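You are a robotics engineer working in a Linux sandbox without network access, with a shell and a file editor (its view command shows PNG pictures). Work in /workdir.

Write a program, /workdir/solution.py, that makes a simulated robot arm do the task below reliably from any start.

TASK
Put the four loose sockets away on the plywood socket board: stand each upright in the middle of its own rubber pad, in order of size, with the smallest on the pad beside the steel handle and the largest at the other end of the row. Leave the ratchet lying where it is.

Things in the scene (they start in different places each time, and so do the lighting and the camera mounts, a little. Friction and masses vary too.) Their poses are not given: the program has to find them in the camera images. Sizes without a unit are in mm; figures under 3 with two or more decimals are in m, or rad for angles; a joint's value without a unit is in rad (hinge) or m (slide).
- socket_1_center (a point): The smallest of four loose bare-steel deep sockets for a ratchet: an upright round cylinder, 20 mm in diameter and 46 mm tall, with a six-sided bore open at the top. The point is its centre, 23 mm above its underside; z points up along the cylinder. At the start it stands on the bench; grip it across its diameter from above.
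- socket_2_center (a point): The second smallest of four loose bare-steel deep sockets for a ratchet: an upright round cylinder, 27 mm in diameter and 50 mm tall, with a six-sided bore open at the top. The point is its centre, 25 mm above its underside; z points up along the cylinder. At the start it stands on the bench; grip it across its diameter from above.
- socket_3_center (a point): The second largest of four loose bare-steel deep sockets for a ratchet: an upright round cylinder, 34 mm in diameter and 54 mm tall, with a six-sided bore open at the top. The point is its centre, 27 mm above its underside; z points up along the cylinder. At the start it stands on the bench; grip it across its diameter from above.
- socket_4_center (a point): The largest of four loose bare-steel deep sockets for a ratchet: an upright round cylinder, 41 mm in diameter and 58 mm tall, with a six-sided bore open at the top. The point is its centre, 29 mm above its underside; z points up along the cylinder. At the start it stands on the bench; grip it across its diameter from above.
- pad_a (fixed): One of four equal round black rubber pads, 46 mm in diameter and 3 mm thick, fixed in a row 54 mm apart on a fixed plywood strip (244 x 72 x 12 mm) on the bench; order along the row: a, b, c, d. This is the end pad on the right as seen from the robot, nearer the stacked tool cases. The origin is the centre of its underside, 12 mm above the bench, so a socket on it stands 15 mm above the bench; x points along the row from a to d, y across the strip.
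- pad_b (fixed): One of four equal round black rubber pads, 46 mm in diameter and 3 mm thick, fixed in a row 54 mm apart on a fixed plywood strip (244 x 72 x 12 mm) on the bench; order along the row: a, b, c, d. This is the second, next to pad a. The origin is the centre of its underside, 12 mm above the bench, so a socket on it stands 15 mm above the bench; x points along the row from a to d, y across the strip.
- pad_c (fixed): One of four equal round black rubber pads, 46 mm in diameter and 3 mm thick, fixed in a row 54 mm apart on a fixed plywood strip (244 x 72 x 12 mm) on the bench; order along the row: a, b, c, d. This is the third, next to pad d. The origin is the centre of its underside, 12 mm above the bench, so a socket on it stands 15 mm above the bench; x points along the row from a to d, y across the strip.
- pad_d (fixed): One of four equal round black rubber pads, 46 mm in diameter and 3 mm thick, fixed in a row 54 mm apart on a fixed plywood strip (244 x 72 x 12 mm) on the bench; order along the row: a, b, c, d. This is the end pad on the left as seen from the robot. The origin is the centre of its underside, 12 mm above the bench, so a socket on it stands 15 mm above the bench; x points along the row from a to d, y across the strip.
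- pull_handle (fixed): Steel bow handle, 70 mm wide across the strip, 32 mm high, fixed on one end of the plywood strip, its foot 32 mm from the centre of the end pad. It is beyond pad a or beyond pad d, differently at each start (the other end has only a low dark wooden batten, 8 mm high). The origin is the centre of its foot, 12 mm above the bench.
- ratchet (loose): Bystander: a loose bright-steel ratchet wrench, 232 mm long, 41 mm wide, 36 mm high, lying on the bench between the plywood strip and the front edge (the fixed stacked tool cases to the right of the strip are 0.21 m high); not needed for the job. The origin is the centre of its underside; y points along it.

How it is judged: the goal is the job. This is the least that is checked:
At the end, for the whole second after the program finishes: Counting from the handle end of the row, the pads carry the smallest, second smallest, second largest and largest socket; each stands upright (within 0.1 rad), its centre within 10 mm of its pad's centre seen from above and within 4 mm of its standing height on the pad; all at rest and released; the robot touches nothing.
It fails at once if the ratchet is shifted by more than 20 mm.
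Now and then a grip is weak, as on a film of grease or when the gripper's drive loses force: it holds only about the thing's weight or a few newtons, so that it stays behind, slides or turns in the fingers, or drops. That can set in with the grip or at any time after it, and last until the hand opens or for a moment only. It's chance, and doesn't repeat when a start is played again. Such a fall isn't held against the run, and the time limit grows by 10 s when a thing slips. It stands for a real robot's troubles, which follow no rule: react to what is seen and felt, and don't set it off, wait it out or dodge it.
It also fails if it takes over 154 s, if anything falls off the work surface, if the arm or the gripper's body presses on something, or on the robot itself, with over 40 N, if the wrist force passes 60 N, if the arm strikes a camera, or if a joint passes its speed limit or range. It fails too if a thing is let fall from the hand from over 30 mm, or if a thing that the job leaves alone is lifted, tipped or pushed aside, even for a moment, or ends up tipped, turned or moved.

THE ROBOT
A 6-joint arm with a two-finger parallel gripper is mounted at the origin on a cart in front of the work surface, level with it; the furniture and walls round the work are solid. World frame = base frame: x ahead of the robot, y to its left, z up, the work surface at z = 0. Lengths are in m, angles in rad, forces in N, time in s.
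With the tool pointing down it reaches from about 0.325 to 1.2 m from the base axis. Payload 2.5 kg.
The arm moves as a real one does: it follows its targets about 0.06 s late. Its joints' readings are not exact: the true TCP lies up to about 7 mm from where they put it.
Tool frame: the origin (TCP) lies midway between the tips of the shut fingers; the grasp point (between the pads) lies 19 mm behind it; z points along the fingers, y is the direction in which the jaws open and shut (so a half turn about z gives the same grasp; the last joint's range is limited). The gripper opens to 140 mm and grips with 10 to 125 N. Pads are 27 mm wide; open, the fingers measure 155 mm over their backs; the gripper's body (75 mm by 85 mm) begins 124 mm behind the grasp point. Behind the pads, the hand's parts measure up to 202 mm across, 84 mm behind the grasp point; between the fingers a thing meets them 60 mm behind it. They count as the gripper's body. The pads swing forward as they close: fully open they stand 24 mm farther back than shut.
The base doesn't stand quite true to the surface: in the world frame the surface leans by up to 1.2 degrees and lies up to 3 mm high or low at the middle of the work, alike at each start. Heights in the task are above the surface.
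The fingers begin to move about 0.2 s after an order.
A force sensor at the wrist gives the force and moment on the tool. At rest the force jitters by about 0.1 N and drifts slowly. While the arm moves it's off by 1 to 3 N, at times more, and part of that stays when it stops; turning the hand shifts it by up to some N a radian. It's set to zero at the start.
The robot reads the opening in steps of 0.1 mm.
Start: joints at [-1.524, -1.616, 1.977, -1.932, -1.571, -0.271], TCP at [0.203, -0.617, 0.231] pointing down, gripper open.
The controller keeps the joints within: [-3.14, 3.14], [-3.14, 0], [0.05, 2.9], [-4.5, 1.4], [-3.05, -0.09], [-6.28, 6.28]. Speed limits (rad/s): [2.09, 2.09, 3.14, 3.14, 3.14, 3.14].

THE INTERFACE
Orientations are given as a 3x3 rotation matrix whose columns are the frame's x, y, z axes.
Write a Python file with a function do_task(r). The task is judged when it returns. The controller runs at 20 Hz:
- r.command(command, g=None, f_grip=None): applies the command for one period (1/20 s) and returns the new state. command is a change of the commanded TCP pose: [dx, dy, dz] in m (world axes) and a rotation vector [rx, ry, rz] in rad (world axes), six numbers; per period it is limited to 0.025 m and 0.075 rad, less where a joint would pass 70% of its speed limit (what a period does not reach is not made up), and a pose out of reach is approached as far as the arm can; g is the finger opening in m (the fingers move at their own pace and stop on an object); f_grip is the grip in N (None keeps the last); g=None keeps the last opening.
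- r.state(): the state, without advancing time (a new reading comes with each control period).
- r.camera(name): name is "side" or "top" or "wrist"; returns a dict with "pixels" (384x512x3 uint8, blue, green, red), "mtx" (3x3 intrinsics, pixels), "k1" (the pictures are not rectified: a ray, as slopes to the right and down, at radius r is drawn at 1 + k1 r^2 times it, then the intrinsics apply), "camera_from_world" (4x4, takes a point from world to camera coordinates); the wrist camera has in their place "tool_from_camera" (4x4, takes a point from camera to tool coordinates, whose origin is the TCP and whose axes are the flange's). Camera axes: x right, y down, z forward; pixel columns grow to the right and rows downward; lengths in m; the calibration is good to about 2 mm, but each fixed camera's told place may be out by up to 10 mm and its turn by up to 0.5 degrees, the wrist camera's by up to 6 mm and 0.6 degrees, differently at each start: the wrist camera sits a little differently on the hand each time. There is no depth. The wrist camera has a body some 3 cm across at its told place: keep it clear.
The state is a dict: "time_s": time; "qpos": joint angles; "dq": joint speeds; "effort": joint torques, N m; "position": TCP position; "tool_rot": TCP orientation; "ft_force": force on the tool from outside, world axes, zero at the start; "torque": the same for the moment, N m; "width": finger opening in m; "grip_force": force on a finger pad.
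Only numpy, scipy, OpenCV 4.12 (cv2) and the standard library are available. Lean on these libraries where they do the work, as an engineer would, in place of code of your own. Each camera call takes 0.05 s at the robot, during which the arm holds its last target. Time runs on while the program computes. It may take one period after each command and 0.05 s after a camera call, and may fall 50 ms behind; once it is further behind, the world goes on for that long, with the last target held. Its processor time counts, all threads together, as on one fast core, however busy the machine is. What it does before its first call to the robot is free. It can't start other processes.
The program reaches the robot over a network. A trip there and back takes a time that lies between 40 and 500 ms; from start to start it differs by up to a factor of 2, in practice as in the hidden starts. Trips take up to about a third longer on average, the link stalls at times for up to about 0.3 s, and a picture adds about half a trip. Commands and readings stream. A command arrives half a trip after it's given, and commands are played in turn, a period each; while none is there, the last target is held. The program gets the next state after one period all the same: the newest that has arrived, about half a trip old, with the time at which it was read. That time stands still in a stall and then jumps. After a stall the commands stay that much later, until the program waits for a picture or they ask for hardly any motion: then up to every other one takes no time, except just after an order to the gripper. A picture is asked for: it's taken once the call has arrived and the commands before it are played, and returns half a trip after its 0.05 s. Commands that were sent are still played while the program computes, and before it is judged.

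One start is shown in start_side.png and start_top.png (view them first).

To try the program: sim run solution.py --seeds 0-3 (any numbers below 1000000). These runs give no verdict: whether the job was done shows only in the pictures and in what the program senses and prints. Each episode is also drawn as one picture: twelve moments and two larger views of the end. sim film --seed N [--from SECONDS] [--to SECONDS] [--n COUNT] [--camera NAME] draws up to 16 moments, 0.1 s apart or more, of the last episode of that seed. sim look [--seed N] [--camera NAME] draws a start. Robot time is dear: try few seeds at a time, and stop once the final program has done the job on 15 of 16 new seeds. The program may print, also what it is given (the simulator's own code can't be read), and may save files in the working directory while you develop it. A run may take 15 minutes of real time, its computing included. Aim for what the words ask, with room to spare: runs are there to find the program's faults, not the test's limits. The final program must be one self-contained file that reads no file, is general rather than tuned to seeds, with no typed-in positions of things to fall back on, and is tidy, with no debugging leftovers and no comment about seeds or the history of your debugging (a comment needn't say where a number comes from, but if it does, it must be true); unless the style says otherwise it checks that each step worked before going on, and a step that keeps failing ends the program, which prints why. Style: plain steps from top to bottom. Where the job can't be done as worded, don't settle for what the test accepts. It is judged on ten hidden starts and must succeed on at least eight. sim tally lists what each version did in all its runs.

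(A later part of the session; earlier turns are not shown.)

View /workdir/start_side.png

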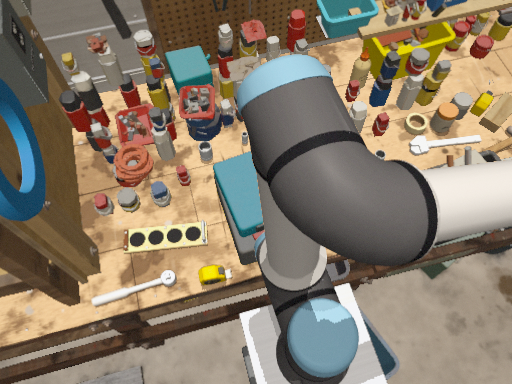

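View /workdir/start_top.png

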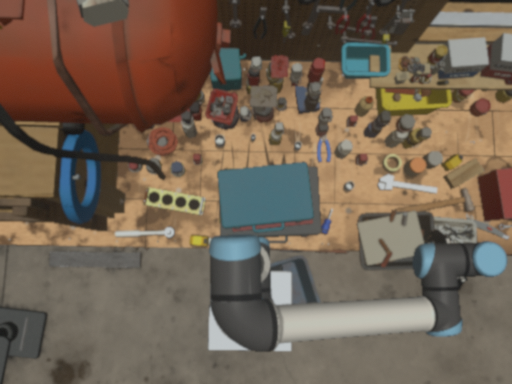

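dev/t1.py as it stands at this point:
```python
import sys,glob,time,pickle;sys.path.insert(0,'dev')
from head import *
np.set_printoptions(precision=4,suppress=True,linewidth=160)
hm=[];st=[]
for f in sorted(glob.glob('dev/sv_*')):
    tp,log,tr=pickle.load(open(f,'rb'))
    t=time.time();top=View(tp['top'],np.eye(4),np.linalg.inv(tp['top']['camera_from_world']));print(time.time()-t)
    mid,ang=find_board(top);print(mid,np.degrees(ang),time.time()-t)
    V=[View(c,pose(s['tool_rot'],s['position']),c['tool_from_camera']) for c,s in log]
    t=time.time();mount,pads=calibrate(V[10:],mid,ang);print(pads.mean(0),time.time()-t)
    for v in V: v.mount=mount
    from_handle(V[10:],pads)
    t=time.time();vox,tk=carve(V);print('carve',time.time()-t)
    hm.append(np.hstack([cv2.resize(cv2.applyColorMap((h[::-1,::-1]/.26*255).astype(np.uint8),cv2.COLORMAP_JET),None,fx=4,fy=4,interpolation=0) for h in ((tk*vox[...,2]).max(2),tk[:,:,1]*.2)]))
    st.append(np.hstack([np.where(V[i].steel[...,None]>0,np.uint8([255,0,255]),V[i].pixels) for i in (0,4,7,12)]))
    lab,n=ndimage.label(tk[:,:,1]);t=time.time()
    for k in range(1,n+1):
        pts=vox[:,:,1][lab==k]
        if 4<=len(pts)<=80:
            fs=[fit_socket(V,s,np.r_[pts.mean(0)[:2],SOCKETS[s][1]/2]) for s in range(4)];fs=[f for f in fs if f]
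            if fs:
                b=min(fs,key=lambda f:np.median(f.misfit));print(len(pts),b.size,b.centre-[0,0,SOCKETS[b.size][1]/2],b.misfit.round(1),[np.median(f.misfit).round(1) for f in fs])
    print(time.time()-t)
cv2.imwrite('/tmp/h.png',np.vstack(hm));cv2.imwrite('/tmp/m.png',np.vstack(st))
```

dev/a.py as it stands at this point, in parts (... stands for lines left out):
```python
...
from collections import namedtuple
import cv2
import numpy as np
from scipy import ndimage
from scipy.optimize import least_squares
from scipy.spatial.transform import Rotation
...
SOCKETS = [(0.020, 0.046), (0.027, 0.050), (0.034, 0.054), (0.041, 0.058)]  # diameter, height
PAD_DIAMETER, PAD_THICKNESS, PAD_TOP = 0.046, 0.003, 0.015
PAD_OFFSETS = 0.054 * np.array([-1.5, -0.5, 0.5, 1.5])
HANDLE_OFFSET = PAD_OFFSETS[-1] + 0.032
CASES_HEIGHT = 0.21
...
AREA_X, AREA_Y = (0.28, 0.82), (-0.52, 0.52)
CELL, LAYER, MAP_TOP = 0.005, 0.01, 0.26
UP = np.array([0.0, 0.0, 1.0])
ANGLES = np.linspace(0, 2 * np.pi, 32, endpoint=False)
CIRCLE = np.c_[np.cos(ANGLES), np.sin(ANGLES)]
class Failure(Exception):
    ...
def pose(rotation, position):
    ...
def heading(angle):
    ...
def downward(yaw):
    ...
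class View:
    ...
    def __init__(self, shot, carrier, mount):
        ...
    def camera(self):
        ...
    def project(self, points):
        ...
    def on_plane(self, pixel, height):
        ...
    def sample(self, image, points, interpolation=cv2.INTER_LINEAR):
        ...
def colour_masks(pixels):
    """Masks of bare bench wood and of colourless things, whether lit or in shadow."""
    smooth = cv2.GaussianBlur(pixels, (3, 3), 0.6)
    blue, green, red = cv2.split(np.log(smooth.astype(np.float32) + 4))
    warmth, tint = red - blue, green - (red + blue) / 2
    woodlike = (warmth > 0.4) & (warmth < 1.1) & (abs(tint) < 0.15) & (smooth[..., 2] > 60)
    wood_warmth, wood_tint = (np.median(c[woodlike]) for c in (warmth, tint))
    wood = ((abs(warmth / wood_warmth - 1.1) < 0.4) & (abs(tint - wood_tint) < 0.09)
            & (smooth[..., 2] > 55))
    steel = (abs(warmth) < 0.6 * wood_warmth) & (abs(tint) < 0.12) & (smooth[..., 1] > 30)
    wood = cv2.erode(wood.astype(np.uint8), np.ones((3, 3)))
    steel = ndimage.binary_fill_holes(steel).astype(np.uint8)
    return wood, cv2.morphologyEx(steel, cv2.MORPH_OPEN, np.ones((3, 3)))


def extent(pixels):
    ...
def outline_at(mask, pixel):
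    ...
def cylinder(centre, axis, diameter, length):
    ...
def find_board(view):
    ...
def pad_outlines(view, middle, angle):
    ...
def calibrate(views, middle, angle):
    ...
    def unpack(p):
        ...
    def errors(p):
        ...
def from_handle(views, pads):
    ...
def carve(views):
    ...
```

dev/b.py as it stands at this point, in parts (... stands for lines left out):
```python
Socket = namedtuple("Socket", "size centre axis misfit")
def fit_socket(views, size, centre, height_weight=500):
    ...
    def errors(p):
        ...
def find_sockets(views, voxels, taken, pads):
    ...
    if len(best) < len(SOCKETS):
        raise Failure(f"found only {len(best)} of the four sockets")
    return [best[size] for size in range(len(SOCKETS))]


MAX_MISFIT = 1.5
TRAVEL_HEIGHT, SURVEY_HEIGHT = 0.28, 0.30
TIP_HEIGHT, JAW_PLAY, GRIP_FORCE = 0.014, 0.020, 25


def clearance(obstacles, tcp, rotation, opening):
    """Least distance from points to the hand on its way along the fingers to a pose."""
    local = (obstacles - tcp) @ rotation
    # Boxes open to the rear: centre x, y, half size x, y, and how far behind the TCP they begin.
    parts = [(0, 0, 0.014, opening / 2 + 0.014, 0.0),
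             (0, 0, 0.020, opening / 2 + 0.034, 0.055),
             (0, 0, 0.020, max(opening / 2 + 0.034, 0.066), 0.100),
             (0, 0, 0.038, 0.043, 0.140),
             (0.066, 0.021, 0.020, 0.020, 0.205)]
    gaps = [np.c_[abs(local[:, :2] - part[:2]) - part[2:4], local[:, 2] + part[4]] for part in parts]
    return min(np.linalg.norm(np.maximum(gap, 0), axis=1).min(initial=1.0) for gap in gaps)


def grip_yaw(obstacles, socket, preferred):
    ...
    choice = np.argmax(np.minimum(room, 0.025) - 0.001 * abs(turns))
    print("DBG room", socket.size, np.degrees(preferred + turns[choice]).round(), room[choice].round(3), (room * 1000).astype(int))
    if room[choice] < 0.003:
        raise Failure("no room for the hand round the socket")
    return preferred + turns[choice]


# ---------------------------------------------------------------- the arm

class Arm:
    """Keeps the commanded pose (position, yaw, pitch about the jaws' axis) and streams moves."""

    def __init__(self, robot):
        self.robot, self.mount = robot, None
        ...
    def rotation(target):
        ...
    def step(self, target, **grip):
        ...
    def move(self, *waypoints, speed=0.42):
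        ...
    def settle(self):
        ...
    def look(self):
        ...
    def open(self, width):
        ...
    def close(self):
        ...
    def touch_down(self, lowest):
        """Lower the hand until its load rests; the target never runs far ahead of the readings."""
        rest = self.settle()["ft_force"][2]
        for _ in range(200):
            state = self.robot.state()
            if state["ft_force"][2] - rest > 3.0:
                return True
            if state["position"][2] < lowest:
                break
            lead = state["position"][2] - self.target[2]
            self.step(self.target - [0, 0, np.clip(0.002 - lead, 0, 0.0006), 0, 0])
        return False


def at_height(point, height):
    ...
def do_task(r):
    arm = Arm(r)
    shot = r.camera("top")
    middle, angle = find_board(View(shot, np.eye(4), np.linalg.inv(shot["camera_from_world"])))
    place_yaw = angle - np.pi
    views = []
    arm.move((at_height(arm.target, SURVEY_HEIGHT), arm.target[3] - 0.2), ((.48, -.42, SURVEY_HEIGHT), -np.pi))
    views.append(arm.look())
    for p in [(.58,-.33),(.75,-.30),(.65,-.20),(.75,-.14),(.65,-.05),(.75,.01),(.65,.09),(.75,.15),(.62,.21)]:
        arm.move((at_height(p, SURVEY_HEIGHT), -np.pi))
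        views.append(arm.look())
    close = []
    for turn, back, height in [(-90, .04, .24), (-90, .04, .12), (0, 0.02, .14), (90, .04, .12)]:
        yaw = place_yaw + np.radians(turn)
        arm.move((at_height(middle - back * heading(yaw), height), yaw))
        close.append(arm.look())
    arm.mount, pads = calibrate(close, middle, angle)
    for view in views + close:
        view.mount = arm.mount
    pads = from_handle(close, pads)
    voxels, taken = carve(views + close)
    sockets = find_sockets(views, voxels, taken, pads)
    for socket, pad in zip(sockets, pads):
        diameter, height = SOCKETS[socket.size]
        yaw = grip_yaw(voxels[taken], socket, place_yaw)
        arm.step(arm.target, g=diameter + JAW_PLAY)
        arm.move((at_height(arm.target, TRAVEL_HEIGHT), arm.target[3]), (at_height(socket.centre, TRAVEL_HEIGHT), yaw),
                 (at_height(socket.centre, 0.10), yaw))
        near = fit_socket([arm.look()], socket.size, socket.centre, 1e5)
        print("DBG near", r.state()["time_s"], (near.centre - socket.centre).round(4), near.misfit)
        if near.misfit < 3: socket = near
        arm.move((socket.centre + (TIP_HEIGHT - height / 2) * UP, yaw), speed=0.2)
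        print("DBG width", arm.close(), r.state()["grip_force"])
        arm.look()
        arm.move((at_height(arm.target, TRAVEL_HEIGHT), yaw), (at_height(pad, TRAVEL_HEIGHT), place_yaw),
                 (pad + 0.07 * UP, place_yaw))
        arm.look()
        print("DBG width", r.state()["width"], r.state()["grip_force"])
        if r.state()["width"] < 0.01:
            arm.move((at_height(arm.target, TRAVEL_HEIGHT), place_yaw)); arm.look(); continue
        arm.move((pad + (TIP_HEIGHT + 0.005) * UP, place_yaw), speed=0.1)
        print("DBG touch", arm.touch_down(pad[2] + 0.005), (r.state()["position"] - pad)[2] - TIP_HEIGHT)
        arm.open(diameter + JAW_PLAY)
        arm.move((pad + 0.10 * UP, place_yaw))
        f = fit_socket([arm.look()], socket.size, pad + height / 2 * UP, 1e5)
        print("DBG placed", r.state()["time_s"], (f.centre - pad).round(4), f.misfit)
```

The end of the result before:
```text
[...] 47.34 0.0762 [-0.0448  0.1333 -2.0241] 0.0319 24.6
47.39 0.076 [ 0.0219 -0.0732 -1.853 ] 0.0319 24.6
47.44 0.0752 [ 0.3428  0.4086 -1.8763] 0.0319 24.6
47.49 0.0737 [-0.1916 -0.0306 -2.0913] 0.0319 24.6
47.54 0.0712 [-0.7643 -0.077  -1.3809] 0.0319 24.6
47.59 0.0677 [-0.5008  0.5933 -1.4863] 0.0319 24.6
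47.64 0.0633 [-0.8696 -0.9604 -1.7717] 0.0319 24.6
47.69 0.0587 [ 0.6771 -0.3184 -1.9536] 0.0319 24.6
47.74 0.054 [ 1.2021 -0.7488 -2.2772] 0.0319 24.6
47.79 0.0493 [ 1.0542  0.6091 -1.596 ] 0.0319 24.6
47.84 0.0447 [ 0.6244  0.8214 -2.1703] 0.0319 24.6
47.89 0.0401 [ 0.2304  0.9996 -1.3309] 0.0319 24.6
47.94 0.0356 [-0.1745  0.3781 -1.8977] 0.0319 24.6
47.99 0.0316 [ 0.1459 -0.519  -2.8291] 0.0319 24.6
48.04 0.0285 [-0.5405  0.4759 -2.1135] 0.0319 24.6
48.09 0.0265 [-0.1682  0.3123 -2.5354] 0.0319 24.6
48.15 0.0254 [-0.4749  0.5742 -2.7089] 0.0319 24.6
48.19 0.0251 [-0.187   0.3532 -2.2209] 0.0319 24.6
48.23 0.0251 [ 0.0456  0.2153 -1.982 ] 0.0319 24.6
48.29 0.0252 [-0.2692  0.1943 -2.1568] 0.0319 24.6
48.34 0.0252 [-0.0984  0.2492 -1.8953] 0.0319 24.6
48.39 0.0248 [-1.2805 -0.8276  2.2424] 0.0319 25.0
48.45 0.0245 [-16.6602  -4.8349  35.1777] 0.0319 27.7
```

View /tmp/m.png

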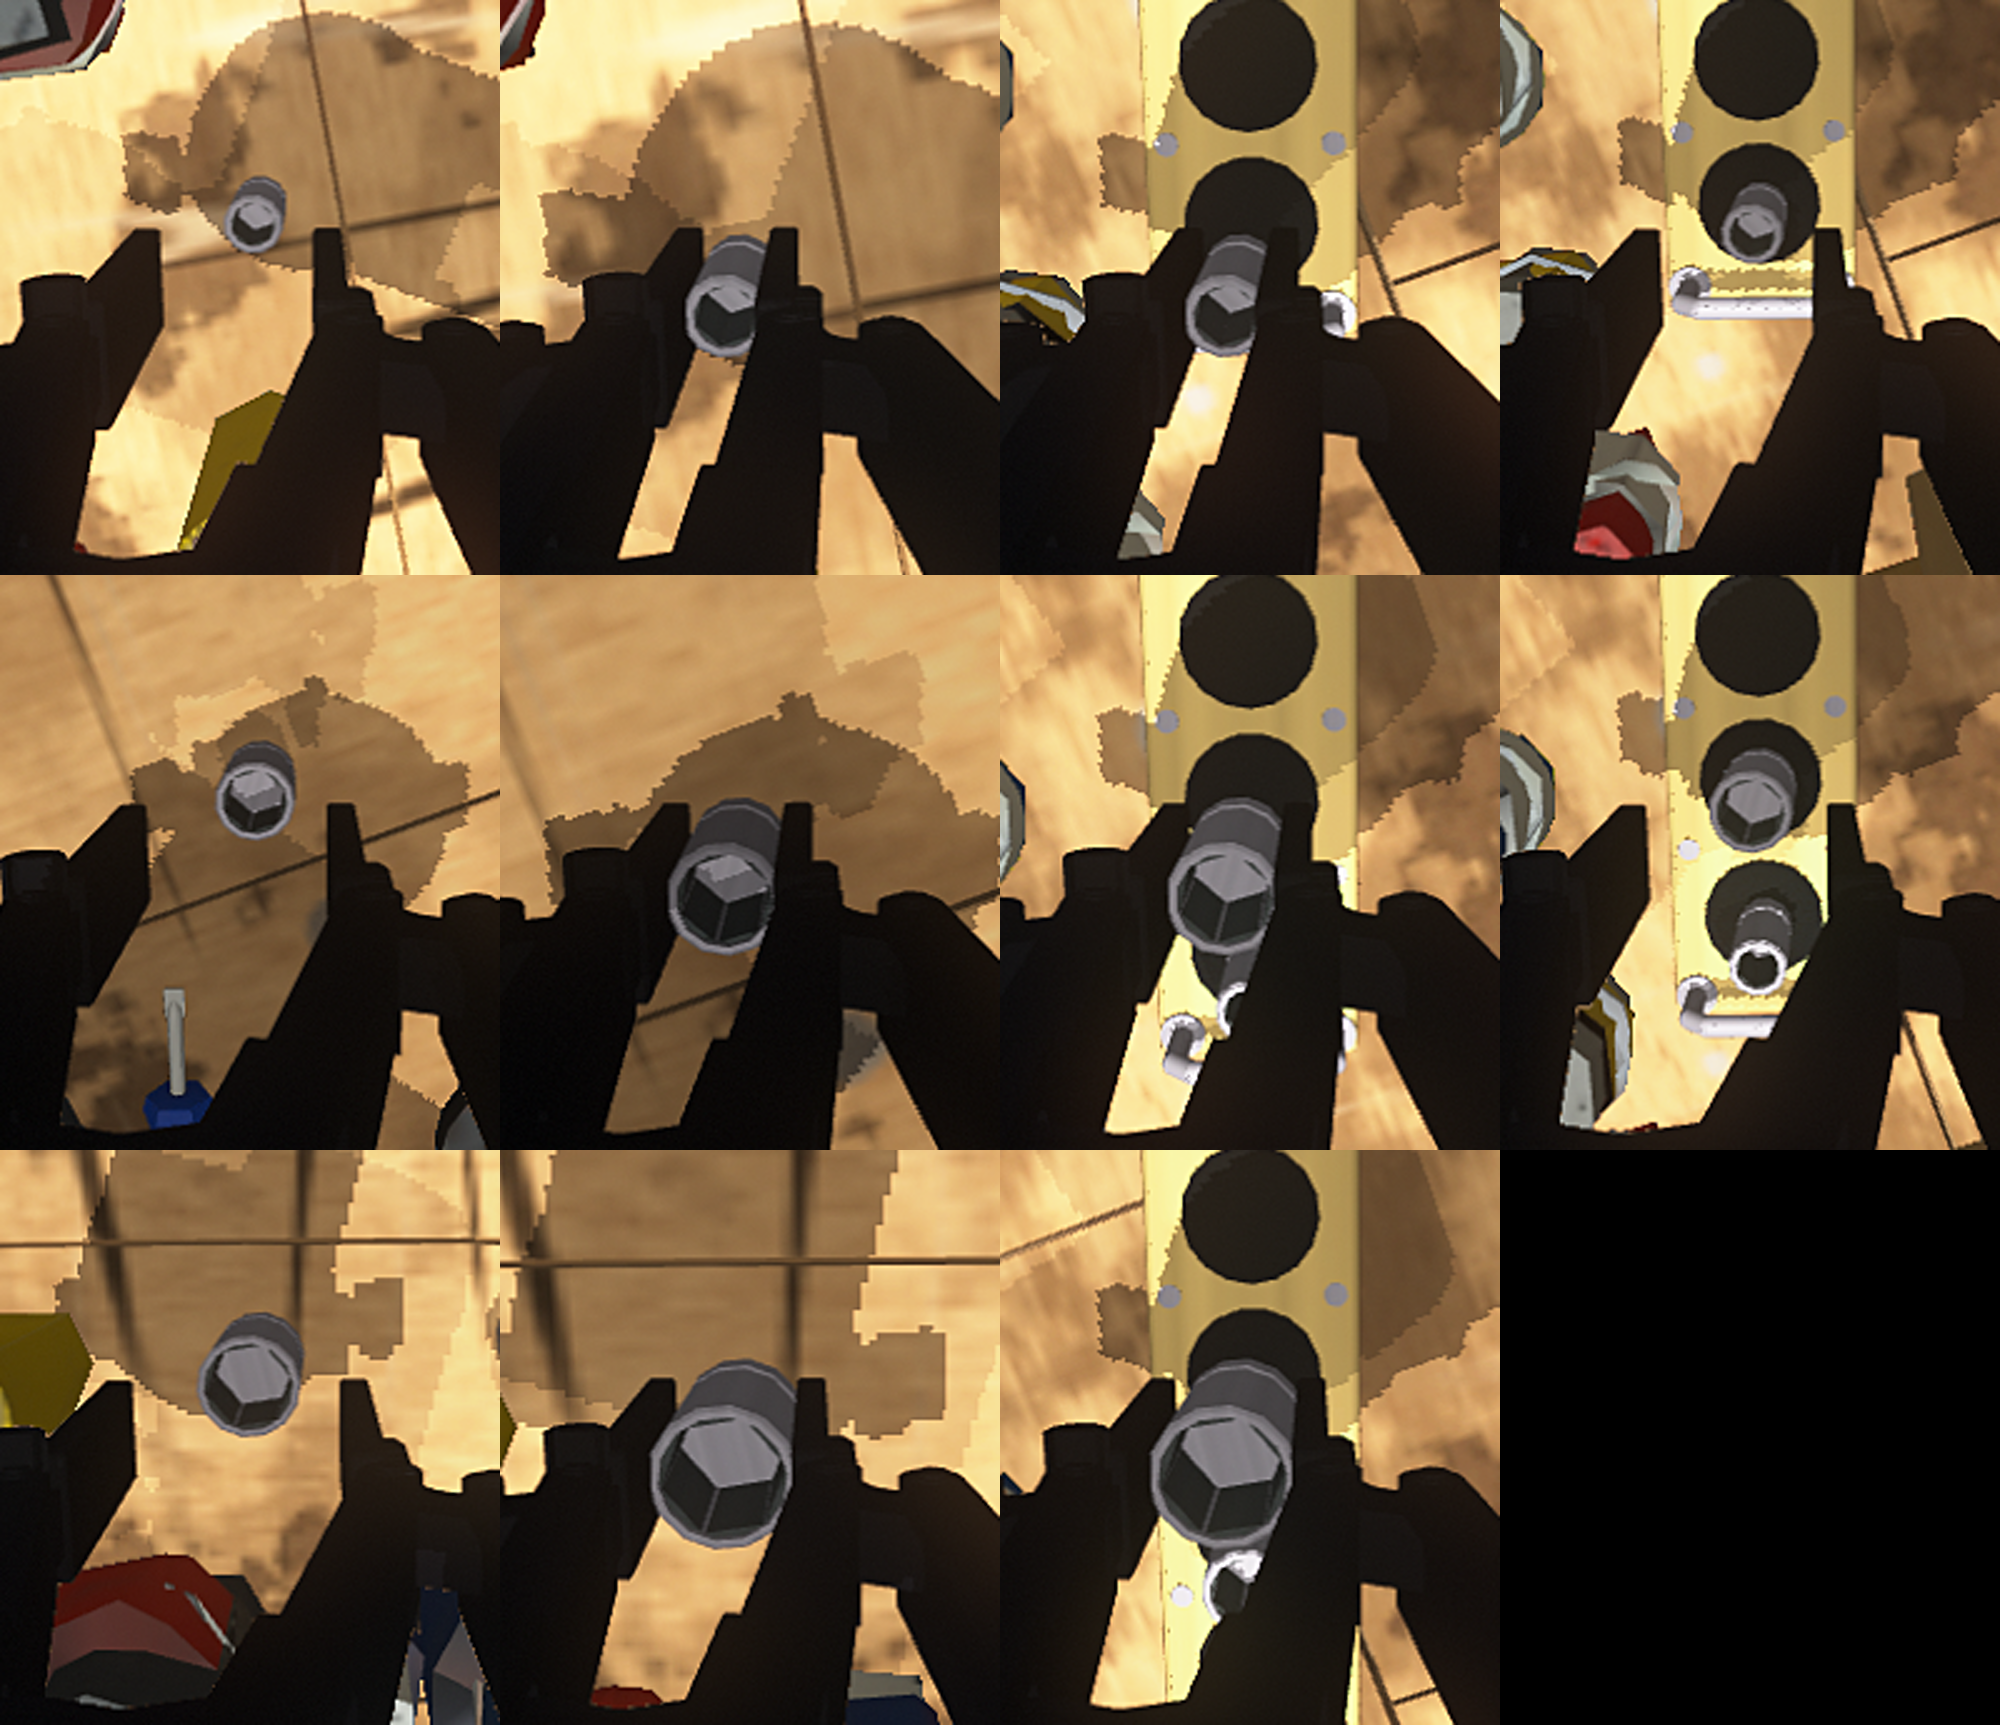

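```bash
cd /workdir; cat > dev/t2.py <<'E'
import sys,glob,time,pickle
exec(open('dev/a.py').read()+open('dev/b.py').read())
np.set_printoptions(precision=4,suppress=True,linewidth=160)
st=[];hm=[]
for k in (42618,778):
    sh,tr=pickle.load(open(f'dev/log_{k}.pkl','rb'))
    V=[View(c,pose(s['tool_rot'],s['position']),c['tool_from_camera']) for n,c,s in sh[1:15]]
    st.append(np.hstack([V[i].pixels for i in (0,5,7,8)]))
    st.append(np.hstack([np.where(V[i].steel[...,None]>0,np.uint8([255,0,255]),np.where(V[i].wood[...,None]>0,np.uint8([0,255,0]),V[i].pixels)) for i in (0,5,7,8)]))
    for i,s in enumerate(tr):
        if s['ft_force'][2]>5: print(k,round(s['time_s'],2),s['position'][2].round(4),s['ft_force'],round(s['width'],4),round(s['grip_force'],1))
cv2.imwrite('/tmp/m.png',np.vstack(st))
E
python3 dev/t2.py
```

View /tmp/m.png

```text
42618 38.73 0.0239 [-2.2909 -1.281   8.7905] 0.0247 25.2
42618 38.77 0.0237 [-10.349   -4.0294  23.6277] 0.0247 26.5
42618 38.83 0.0235 [-15.1194  -6.5034  35.0818] 0.0247 27.4
42618 38.88 0.0234 [-18.8506  -7.6062  42.7349] 0.0248 28.1
42618 38.92 0.0234 [-18.6989  -7.9538  41.2783] 0.0248 28.1
42618 38.97 0.0234 [-18.1592  -7.649   40.0346] 0.0248 28.0
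42618 39.02 0.0234 [-17.6793  -7.4714  39.2563] 0.0248 27.9
42618 42.01 0.2715 [ 2.1478 -2.6289  5.1745] 0.054 0.0
42618 48.45 0.0245 [-16.6602  -4.8349  35.1777] 0.0319 27.7
778 27.9 0.0279 [-4.5211 -1.6591 15.3253] 0.0174 26.6
778 27.95 0.0277 [-10.3702  -4.4309  26.1043] 0.0175 27.5
778 28.0 0.0276 [-12.5232  -5.9919  33.2269] 0.0175 28.2
778 28.05 0.0275 [-12.7952  -5.803   34.4335] 0.0175 28.3
778 28.09 0.0275 [-13.0548  -6.1759  34.4281] 0.0175 28.3
778 28.15 0.0275 [-12.9783  -6.6177  33.5029] 0.0175 28.3
778 28.2 0.0275 [-12.6635  -6.3855  33.0141] 0.0175 28.3
```

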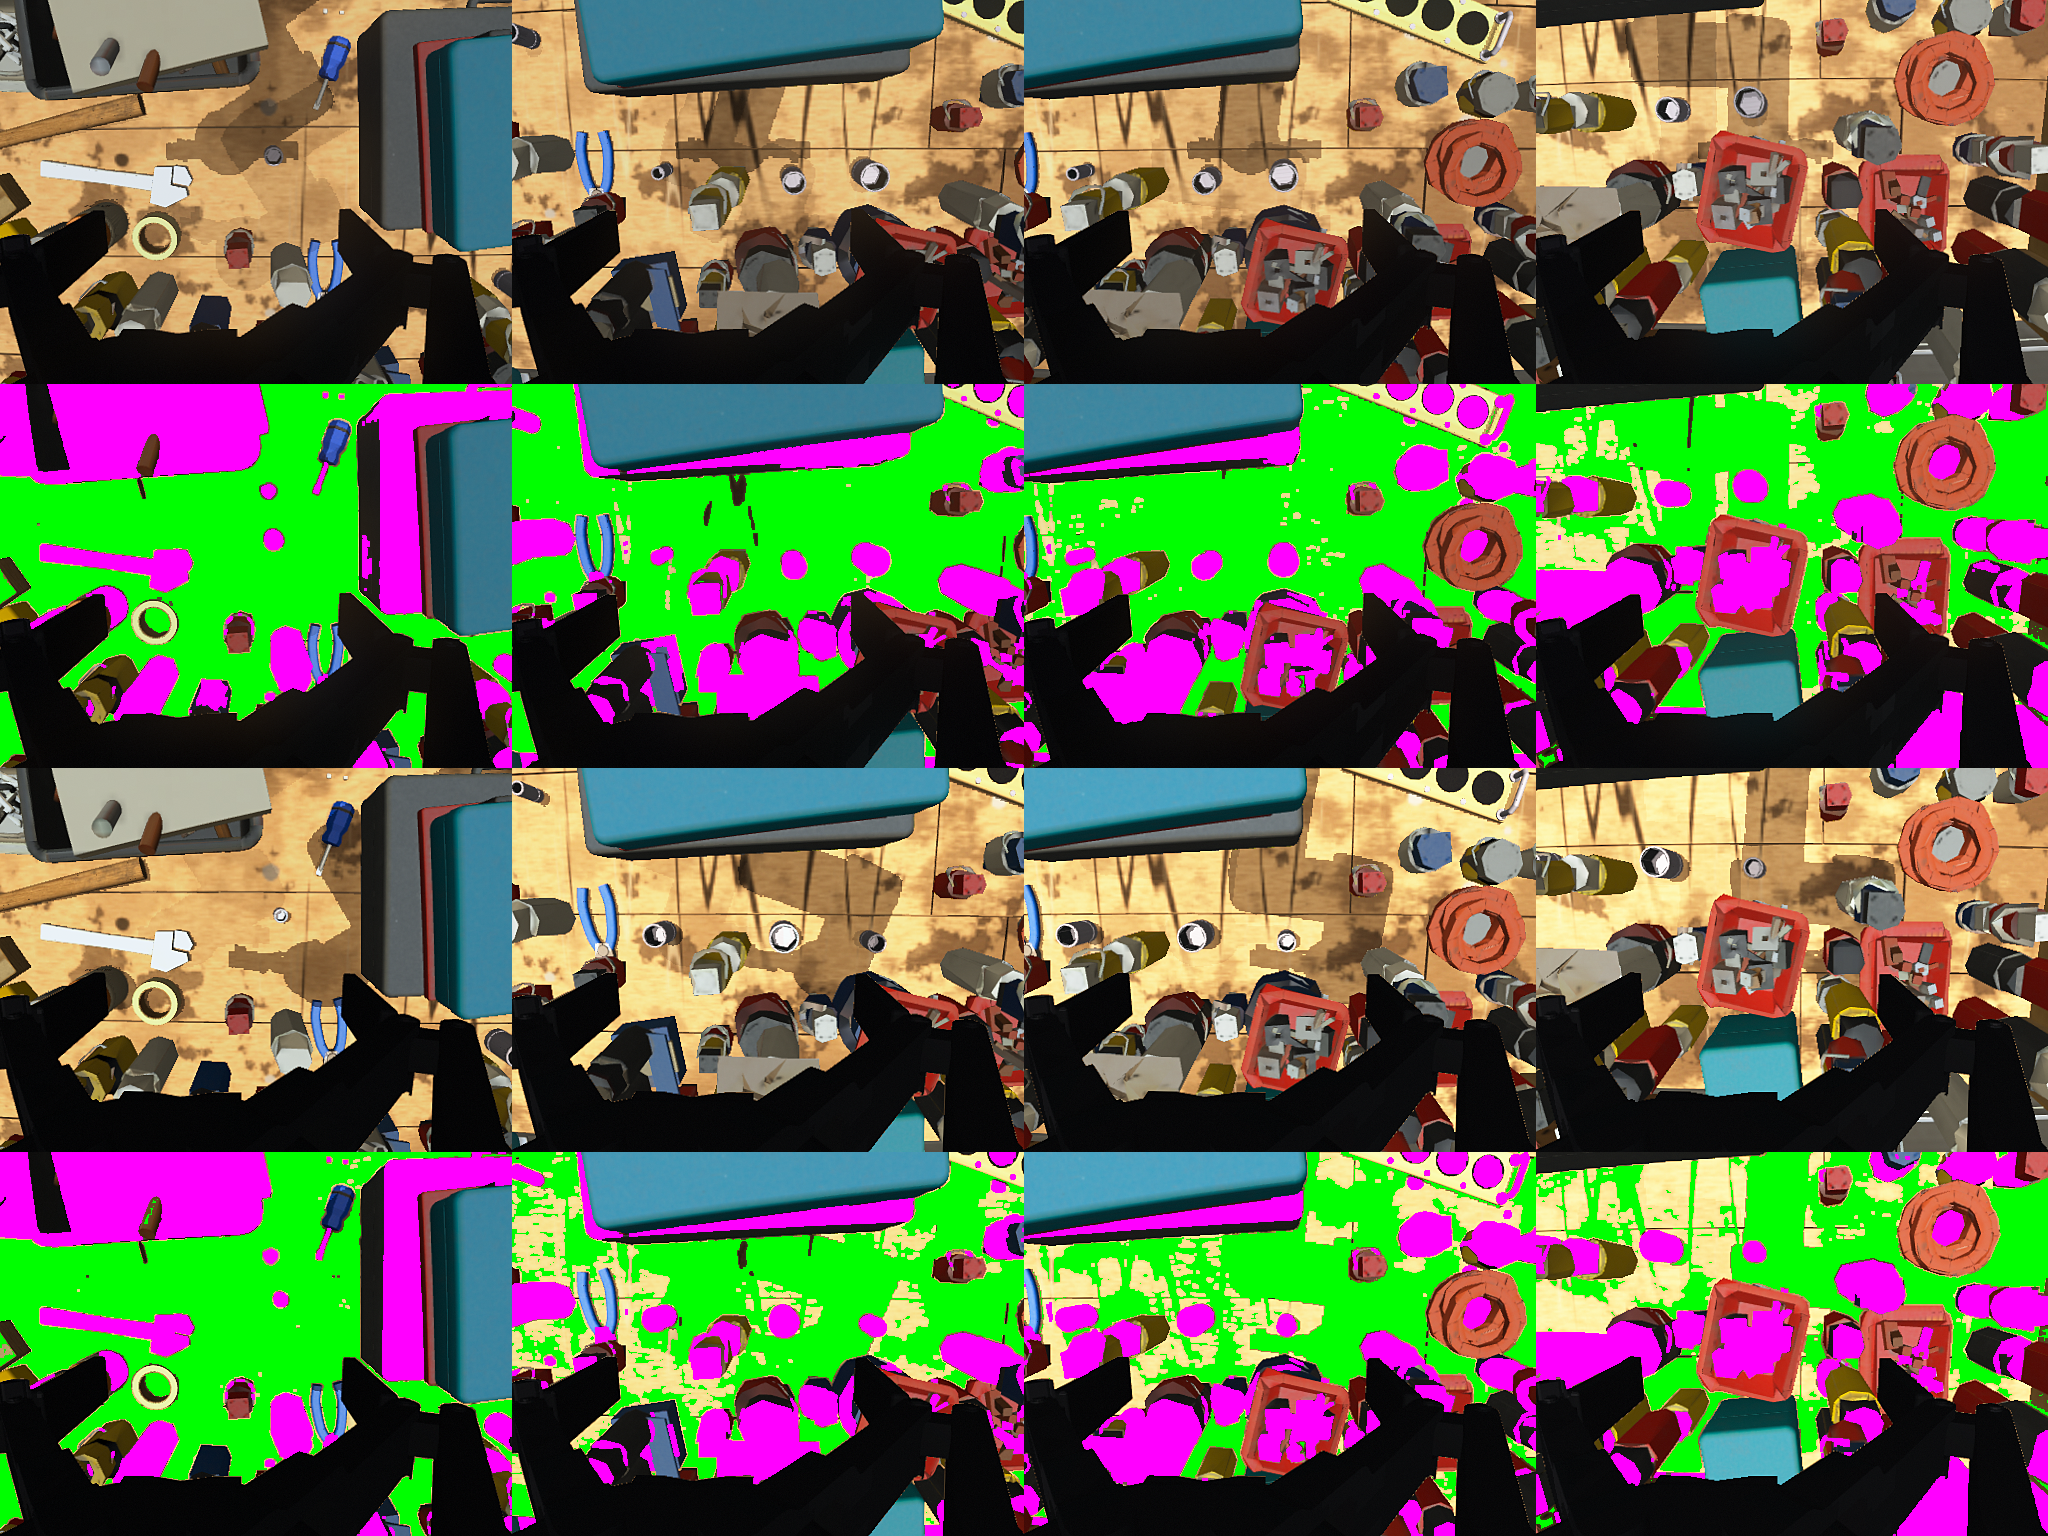

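```bash
cd /workdir; python3 - <<'E'
s=open('dev/a.py').read()
s=s.replace("""    wood = cv2.erode(""","""    overexposed = (smooth[..., 2] > 248) & (green - blue > 0.16) & (warmth < wood_warmth)
    wood, steel = wood | overexposed, steel & ~overexposed
    wood = cv2.erode(""")
open('dev/a.py','w').write(s)
E
cat > dev/t3.py <<'E'
import sys,glob,time,pickle
exec(open('dev/a.py').read()+open('dev/b.py').read())
np.set_printoptions(precision=4,suppress=True,linewidth=200)
hm=[]
for f in sorted(glob.glob('dev/sv_*')+glob.glob('dev/log_*')):
    if 'sv_' in f:
        tp,log,tr=pickle.load(open(f,'rb'));top=tp['top']
    else:
        sh,tr=pickle.load(open(f,'rb'));top=sh[0][1];log=[(c,s) for n,c,s in sh[1:15]]
    mid,ang=find_board(View(top,np.eye(4),np.linalg.inv(top['camera_from_world'])))
    V=[View(c,pose(s['tool_rot'],s['position']),c['tool_from_camera']) for c,s in log]
    mount,pads=calibrate(V[10:],mid,ang);print(pads.mean(0))
    for v in V: v.mount=mount
    vox,tk=carve(V)
    hm.append(cv2.resize(cv2.applyColorMap(((tk*vox[...,2]).max(2)[::-1,::-1]/.26*255).astype(np.uint8),cv2.COLORMAP_JET),None,fx=4,fy=4,interpolation=0))
    for s in find_sockets(V[:10],vox,tk,pads):
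        try: grip_yaw(vox[tk],s,-np.pi/2)
        except Failure: pass
hm.append(hm[0]*0)
cv2.imwrite('/tmp/h.png',np.vstack([np.hstack(hm[i:i+2]) for i in (0,2,4)]))
E
python3 dev/t3.py
```

View /tmp/h.png

```text
DBG calib 16 [-0.0003 -0.0008  0.     -0.0019  0.0013  0.0008  0.0042  0.0044 -0.0019 -0.0085  0.0102] 0.12
[0.4284 0.3031 0.0065]
DBG [(1, array([ 0.4628, -0.3751,  0.0129]), np.float64(0.58)), (3, array([0.6593, 0.1159, 0.0242]), np.float64(0.65)), (0, array([ 0.6557, -0.1829,  0.0137]), np.float64(0.38)), (2, array([0.6677, 0.0067, 0.0217]), np.float64(0.69))]
DBG room 0 -90.0 0.028 [ 1  0  0 11 16  9  5  4  5  6  4  5 13 11 14 16 21 26 28 25 20  7  0  0  0  0  5  6  4  3  3  8 14 16 10  3]
DBG room 1 -20.0 0.012 [ 0  0  0  0  0  0  0  0  0  0  0  0  0  0  0  0  0  0  0  0  0  4 10  4 10 11  8  0  1  0  0  0  0  0  0  0]
DBG room 2 -140.0 0.006 [0 0 0 0 0 0 0 2 3 3 3 2 3 5 3 0 0 0 0 0 0 0 0 0 0 0 0 0 0 0 0 0 0 0 0 0]
DBG room 3 -90.0 0.0 [0 0 0 0 0 0 0 0 0 0 0 0 0 0 0 0 0 0 0 0 0 0 0 0 0 0 0 0 0 0 0 0 0 0 0 0]
DBG calib 16 [-0.0028 -0.002   0.      0.0008 -0.0024 -0.0004  0.0031 -0.0035  0.0024 -0.0055 -0.0246] 0.14
[0.4235 0.3164 0.0095]
DBG [(0, array([ 0.4544, -0.3669,  0.0145]), np.float64(0.64)), (2, array([ 0.6519, -0.1865,  0.0198]), np.float64(0.56)), (3, array([ 0.6538, -0.0099,  0.0255]), np.float64(0.61)), (1, array([0.661 , 0.1176, 0.0232]), np.float64(0.65))]
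DBG room 0 -50.0 0.002 [0 0 0 0 0 0 0 0 0 0 0 0 0 0 0 0 0 0 0 0 0 0 1 1 1 0 0 0 0 0 0 0 0 0 0 0]
DBG room 1 -90.0 0.0 [0 0 0 0 0 0 0 0 0 0 0 0 0 0 0 0 0 0 0 0 0 0 0 0 0 0 0 0 0 0 0 0 0 0 0 0]
DBG room 2 -230.0 0.019 [ 0  0  0  9 19 13  9  8 10 10  7  8  3  0  3  3  1  7 13 12  2  0  0  0  0  0  0  0  7  6  3  0  3  3  1  0]
DBG room 3 -90.0 0.008 [10  5  7  8  7  5  3  0  0  0  0  0  0  0  1  6  8  7  8  0  0  0  0  0  3  0  0  0  0  0  0  0  0  0  0  7]
DBG calib 15 [ 0.001  -0.0009  0.     -0.0034  0.001   0.0005  0.0027 -0.0016  0.0124 -0.0015 -0.0188] 0.13
[0.3984 0.2904 0.0135]
DBG [(2, array([ 0.4817, -0.3806,  0.0219]), np.float64(0.33)), (1, array([0.6568, 0.1378, 0.0269]), np.float64(0.52)), (3, array([0.6704, 0.0187, 0.0298]), np.float64(0.6)), (0, array([ 0.6633, -0.186 ,  0.0204]), np.float64(0.42))]
DBG room 0 -100.0 0.019 [ 0  0  0  3 15 16  8  7  7  8  2  5  5  3  6  9 12 19 17 14 13  0  0  0  0  0  7  5  2  0  2  3  6  9 12  9]
DBG room 1 -90.0 0.0 [0 0 0 0 0 0 0 0 0 0 0 0 0 0 0 0 0 0 0 0 0 0 0 0 0 0 0 0 0 0 0 0 0 0 0 0]
DBG room 2 -50.0 0.029 [12 14  6  0  0  0  0  0  0  0  0  6  6  4  9 13 12 13 12 14 12 19 29 28 22 16 16 11  4  6  6  4  9 13 12 13]
DBG room 3 -170.0 0.007 [0 0 0 0 0 0 0 0 0 6 7 6 0 0 0 0 0 0 0 0 0 0 0 0 0 0 0 0 0 0 0 0 0 0 0 0]
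DBG calib 15 [ 0.0057 -0.001   0.      0.0042 -0.002  -0.0001  0.006  -0.0134 -0.0057 -0.0044  0.0043] 0.2
[0.4046 0.2933 0.0106]
DBG [(1, array([ 0.4576, -0.3871,  0.0169]), np.float64(0.51)), (3, array([0.6563, 0.1443, 0.0282]), np.float64(0.66)), (0, array([ 0.6611, -0.1643,  0.0169]), np.float64(0.44)), (2, array([0.6647, 0.0256, 0.0251]), np.float64(0.68))]
DBG room 0 -90.0 0.016 [ 0  0  0  0  0  0  0  0  0  0  0  0  0  0  2  8 12 15 16 11  4  0  0  0  0  0  0  0  0  0  0  0  2  8  7  0]
DBG room 1 -20.0 0.014 [ 0  0  0  0  0  0  0  0  0  0  0  0  0  0  0  0  0  0  0  0  4  2  0  0  0 14  9 11  8  8  7  0  0  0  0  0]
DBG room 2 -170.0 0.013 [ 0  0  0  0  0  0  0  0  4 10 13 10  6  0  0  0  0  0  0  0  0  0  0  0  0  0  0  0  0  0  0  0  0  0  0  0]
DBG room 3 -90.0 0.0 [0 0 0 0 0 0 0 0 0 0 0 0 0 0 0 0 0 0 0 0 0 0 0 0 0 0 0 0 0 0 0 0 0 0 0 0]
DBG calib 16 [ 0.0041  0.0032  0.     -0.0021 -0.0004 -0.      0.0023  0.0041 -0.0153 -0.0023  0.0084] 0.17
[0.4131 0.3227 0.0127]
DBG [(2, array([ 0.4925, -0.3754,  0.0194]), np.float64(0.52)), (3, array([0.6614, 0.1337, 0.0292]), np.float64(0.63)), (0, array([ 0.66  , -0.166 ,  0.0186]), np.float64(0.41)), (1, array([0.662 , 0.0058, 0.0246]), np.float64(0.58))]
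DBG room 0 -90.0 0.018 [ 0  0  0  1  0  0  0  0  0  0  0  0  0  0  4 10 14 17 17 14  9  2  0  0  0  0  0  0  0  0  0  0  4 10  4  0]
DBG room 1 -140.0 0.007 [0 0 0 0 0 0 3 2 1 3 2 0 4 6 6 0 0 0 0 0 0 0 0 0 0 0 0 0 0 0 0 0 0 0 0 0]
DBG room 2 -80.0 0.026 [19 15 12  7  1  0  0  2  4  1  0 12 21 16 19 20 24 24 22 25 23 26 33 37 30 25 27 28 23 18 21 21 19 20 24 24]
DBG room 3 -90.0 0.0 [0 0 0 0 0 0 0 0 0 0 0 0 0 0 0 0 0 0 0 0 0 0 0 0 0 0 0 0 0 0 0 0 0 0 0 0]
```

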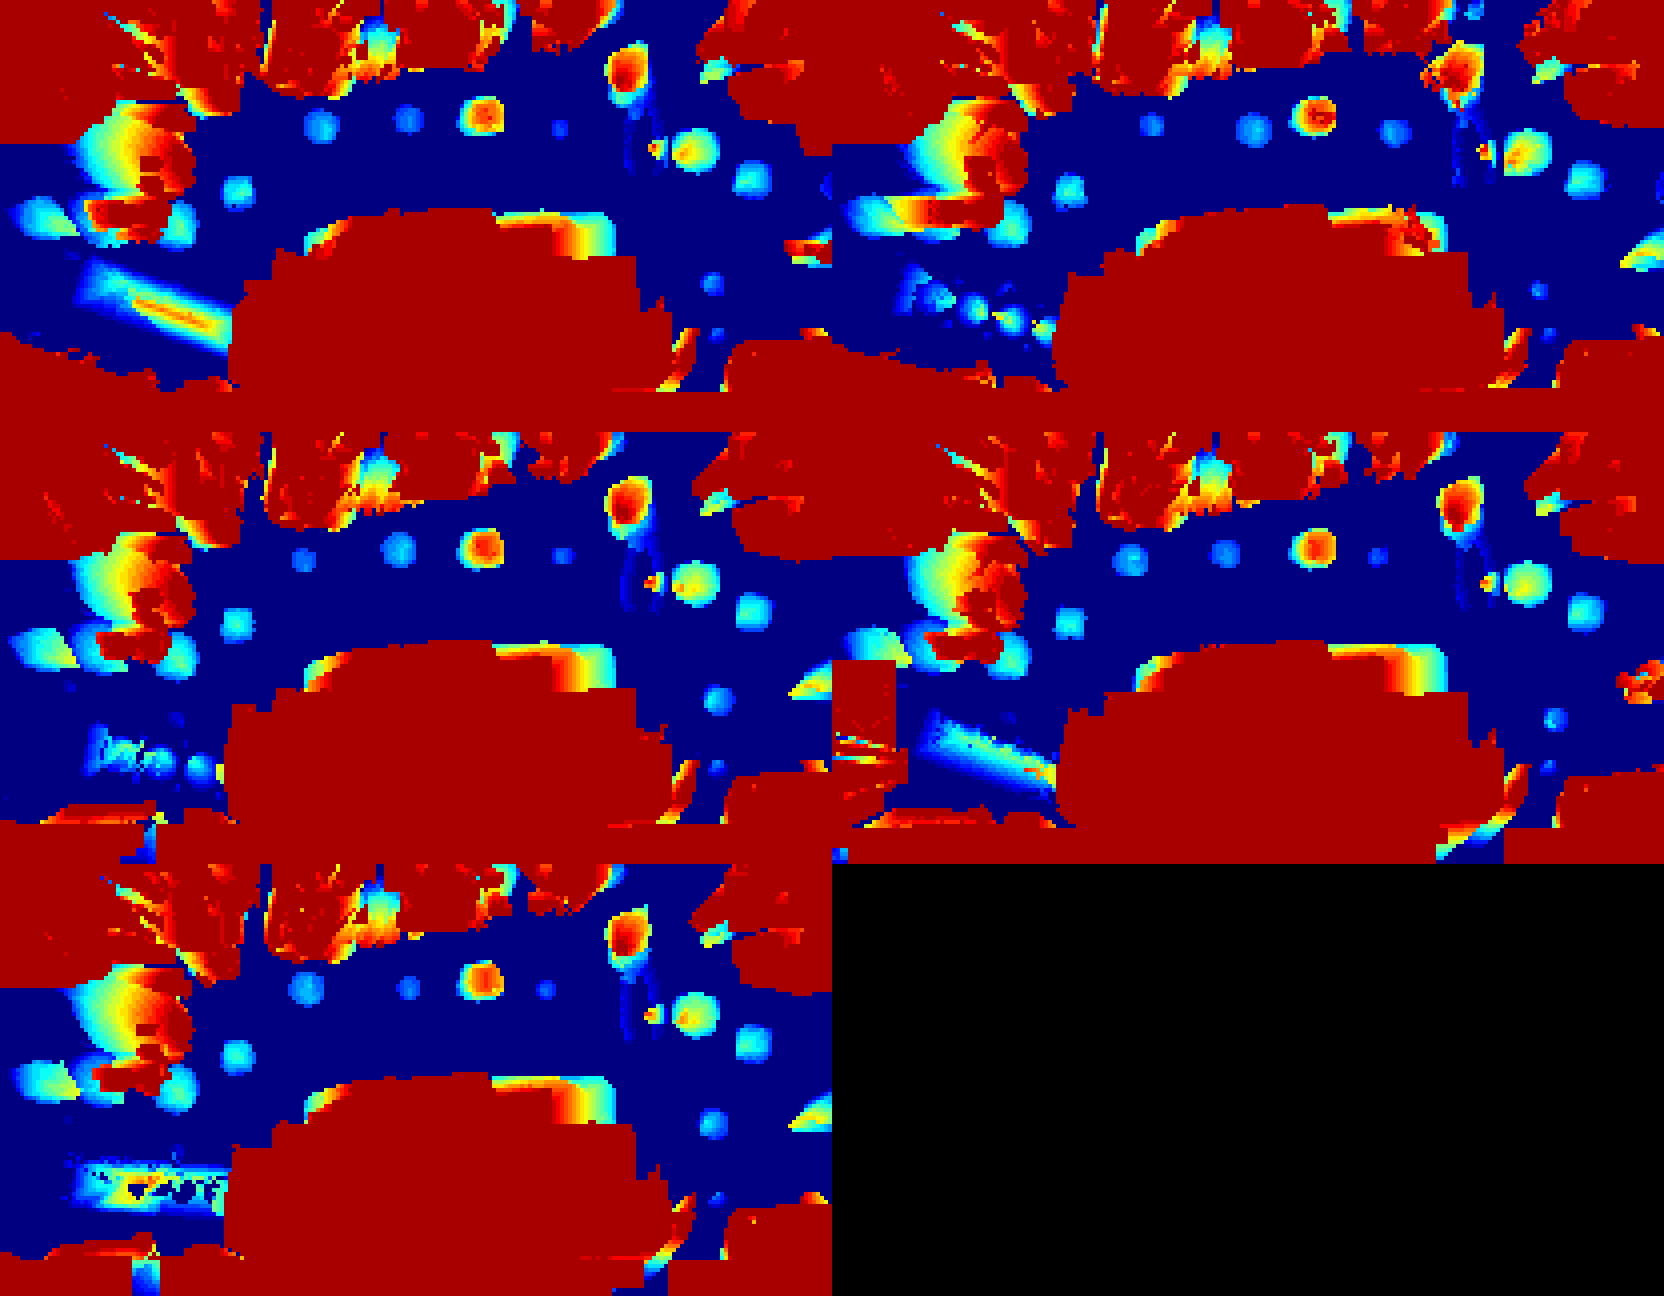

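```bash
cd /workdir; python3 - <<'E'
s=open('dev/b.py').read()
a=s.index("def clearance");b=s.index("# ---------------------------------------------------------------- the arm")
s=s[:a]+'''def crowding(obstacles, tcp, rotation, opening):
    """How closely obstacle points crowd the hand on its way along the fingers to a pose."""
    local = (obstacles - tcp) @ rotation
    # Boxes open to the rear: centre x, y, half size x, y, and how far behind the TCP they begin.
    parts = [(0, 0, 0.014, opening / 2 + 0.014, 0.0),
             (0, 0, 0.020, opening / 2 + 0.034, 0.055),
             (0, 0, 0.020, max(opening / 2 + 0.034, 0.066), 0.100),
             (0, 0, 0.038, 0.043, 0.140),
             (0.066, 0.021, 0.020, 0.020, 0.205)]
    gaps = [np.c_[abs(local[:, :2] - part[:2]) - part[2:4], local[:, 2] + part[4]] for part in parts]
    distance = np.min([np.linalg.norm(np.maximum(gap, 0), axis=1) for gap in gaps], axis=0)
    # Seen from above, low points are the surest to be real.
    return np.sum(np.exp(-distance / 0.006 - obstacles[:, 2] / 0.1))


def grip_yaw(obstacles, socket, preferred):
    """The yaw with most room round the hand; among roomy ones, the nearest to the preferred."""
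    diameter, height = SOCKETS[socket.size]
    distance = np.linalg.norm(obstacles[:, :2] - socket.centre[:2], axis=1)
    near = obstacles[(distance > diameter / 2 + 0.012) & (distance < 0.13)]
    tcp = socket.centre + (TIP_HEIGHT - height / 2) * UP
    turns = np.radians(np.arange(-180, 180, 10))
    room = np.array([crowding(near, tcp, downward(preferred + turn), diameter + JAW_PLAY) for turn in turns])
    choice = np.argmin(room + 0.1 * abs(turns))
    print("DBG room", socket.size, socket.centre.round(3), np.degrees(preferred + turns[choice]).round(), room[choice].round(1), room.astype(int))
    return preferred + turns[choice]


'''+s[b:]
s=s.replace("0.014, 0.020, 25","0.016, 0.020, 10").replace("(TIP_HEIGHT + 0.005)","(TIP_HEIGHT + 0.010)").replace("0.002 - lead, 0, 0.0006","0.0015 - lead, 0, 0.0004")
s=s.replace("[(.58,-.33),(.75,-.30),(.65,-.20),(.75,-.14),(.65,-.05),(.75,.01),(.65,.09),(.75,.15),(.62,.21)]","[(.52,-.29),(.64,-.36),(.75,-.27),(.65,-.19),(.75,-.12),(.65,-.04),(.75,.02),(.65,.09),(.75,.15),(.60,.18)]")
open('dev/b.py','w').write(s)
E
python3 dev/t3.py | grep room
```

```text
DBG room 0 [ 0.656 -0.183  0.014] -90.0 0.3 [ 1  1  1  0  1  3  6  7  6  8  8  5  3  2  2  1  0  0  0  0  0  1  2  5 10 10  7  8  9  6  3  2  2  2  1  1]
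DBG room 1 [ 0.463 -0.375  0.013] -20.0 0.5 [ 5  5  7 10 14 17 17 15 10  9  8  6  8 12 14 10  7  7  4  3  3  2  1  1  0  0  0  0  1  2  2  3  5  5  6  7]
DBG room 2 [0.668 0.007 0.022] -140.0 9.8 [42 43 36 34 25 17 17 21 21 18 19 18 12  9 10 19 26 31 41 43 37 35 26 19 22 33 40 40 41 36 24 15 15 23 29 34]
DBG room 3 [0.659 0.116 0.024] -180.0 22.5 [340 324 284 228 168 110  65  41  28  22  24  34  55 102 160 219 278 325 338 323 283 228 168 112  68  46  39  44  55  71  94 137 190 240 290 330]
DBG room 0 [ 0.454 -0.367  0.015] -30.0 2.5 [12 13 18 24 28 31 28 26 21 18 19 17 19 24 29 24 19 15  9  6  7  5  4  3  2  2  3  4  8 12 13 13 17 15 15 16]
DBG room 1 [0.661 0.118 0.023] -180.0 23.7 [280 270 242 200 151 105  66  41  28  23  25  35  57 100 148 195 240 273 278 269 242 200 152 106  68  46  41  46  56  72  95 134 177 216 252 278]
DBG room 2 [ 0.652 -0.186  0.02 ] -80.0 0.6 [ 3  3  2  0  1  2  5  5  5  7  8  7  5  5  5  4  2  1  0  0  0  1  3  8 13 13  9  9  9  7  6  5  5  4  3  3]
DBG room 3 [ 0.654 -0.01   0.026] -240.0 4.1 [  5   6   5   4   4   6  13  38  77 107 119 117 100  64  28  11   6   5   6   7   8   7   6   7  14  41  83 116 130 127 106  69  30  13   8   5]
DBG room 0 [ 0.663 -0.186  0.02 ] -80.0 0.3 [ 1  1  1  0  0  1  3  5  5  7 10 10  7  7  6  4  1  0  0  0  0  2  4  6  9  9  6  8 12 11  8  7  7  4  2  1]
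DBG room 1 [0.657 0.138 0.027] -190.0 13.3 [201 178 142 104  70  43  25  17  13  14  21  35  65 103 140 176 201 207 195 175 141 104  70  45  31  31  34  43  53  64  92 124 155 184 207 212]
DBG room 2 [ 0.482 -0.381  0.022] -40.0 0.1 [0 0 1 2 3 4 5 4 2 2 1 0 1 1 1 0 0 0 0 0 0 0 0 0 0 0 0 0 0 0 0 0 0 0 0 0]
DBG room 3 [0.67  0.019 0.03 ] -170.0 7.5 [79 79 75 63 51 38 28 23 16  9  7  7  8 12 23 33 48 65 76 77 75 63 52 40 34 35 33 28 24 19 14 14 26 37 52 69]
DBG room 0 [ 0.661 -0.164  0.017] -100.0 0.9 [ 3  3  5  8 13 29 50 66 69 66 55 36 17  9  4  1  1  0  0  1  3  7 13 30 51 66 69 67 56 37 18  9  4  2  1  2]
DBG room 1 [ 0.458 -0.387  0.017] -10.0 0.4 [ 5  6  7  8  9 10 10  7  7  6  5  9 15 18 15 12  8  6  5  6  5  4  3  2  1  0  0  0  0  0  1  3  3  5  6  5]
DBG room 2 [0.665 0.026 0.025] -170.0 2.8 [47 47 46 42 36 28 21 16  9  4  2  3  3  7 13 17 28 38 43 46 46 42 36 29 25 25 23 18 14 10  8 10 18 22 34 44]
DBG room 3 [0.656 0.144 0.028] -190.0 12.1 [211 176 129  89  57  33  21  15  12  13  20  36  72 114 156 196 218 218 201 169 128  89  58  37  31  34  40  49  55  69  99 133 168 203 227 228]
DBG room 0 [ 0.66  -0.166  0.019] -100.0 0.6 [ 2  2  3  5  9 19 39 52 51 52 46 27 13  7  3  1  0  0  0  0  2  4  9 20 40 52 52 53 47 29 14  7  3  1  1  1]
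DBG room 1 [0.662 0.006 0.025] -130.0 5.6 [22 24 19 18 14  9  9 13 15 13 13 15 11  7  5  8 13 15 21 24 20 19 14 10 11 19 27 28 28 27 19 11  9 12 15 16]
DBG room 2 [ 0.492 -0.375  0.019] -50.0 0.0 [0 0 0 0 1 1 1 2 1 0 1 0 0 0 0 0 0 0 0 0 0 0 0 0 0 0 0 0 0 0 0 0 0 0 0 0]
DBG room 3 [0.661 0.134 0.029] -190.0 29.3 [321 289 236 177 122  78  49  34  29  30  38  59 107 162 220 278 317 328 317 285 235 177 123  80  54  47  50  60  73  93 137 188 238 289 323 333]
```

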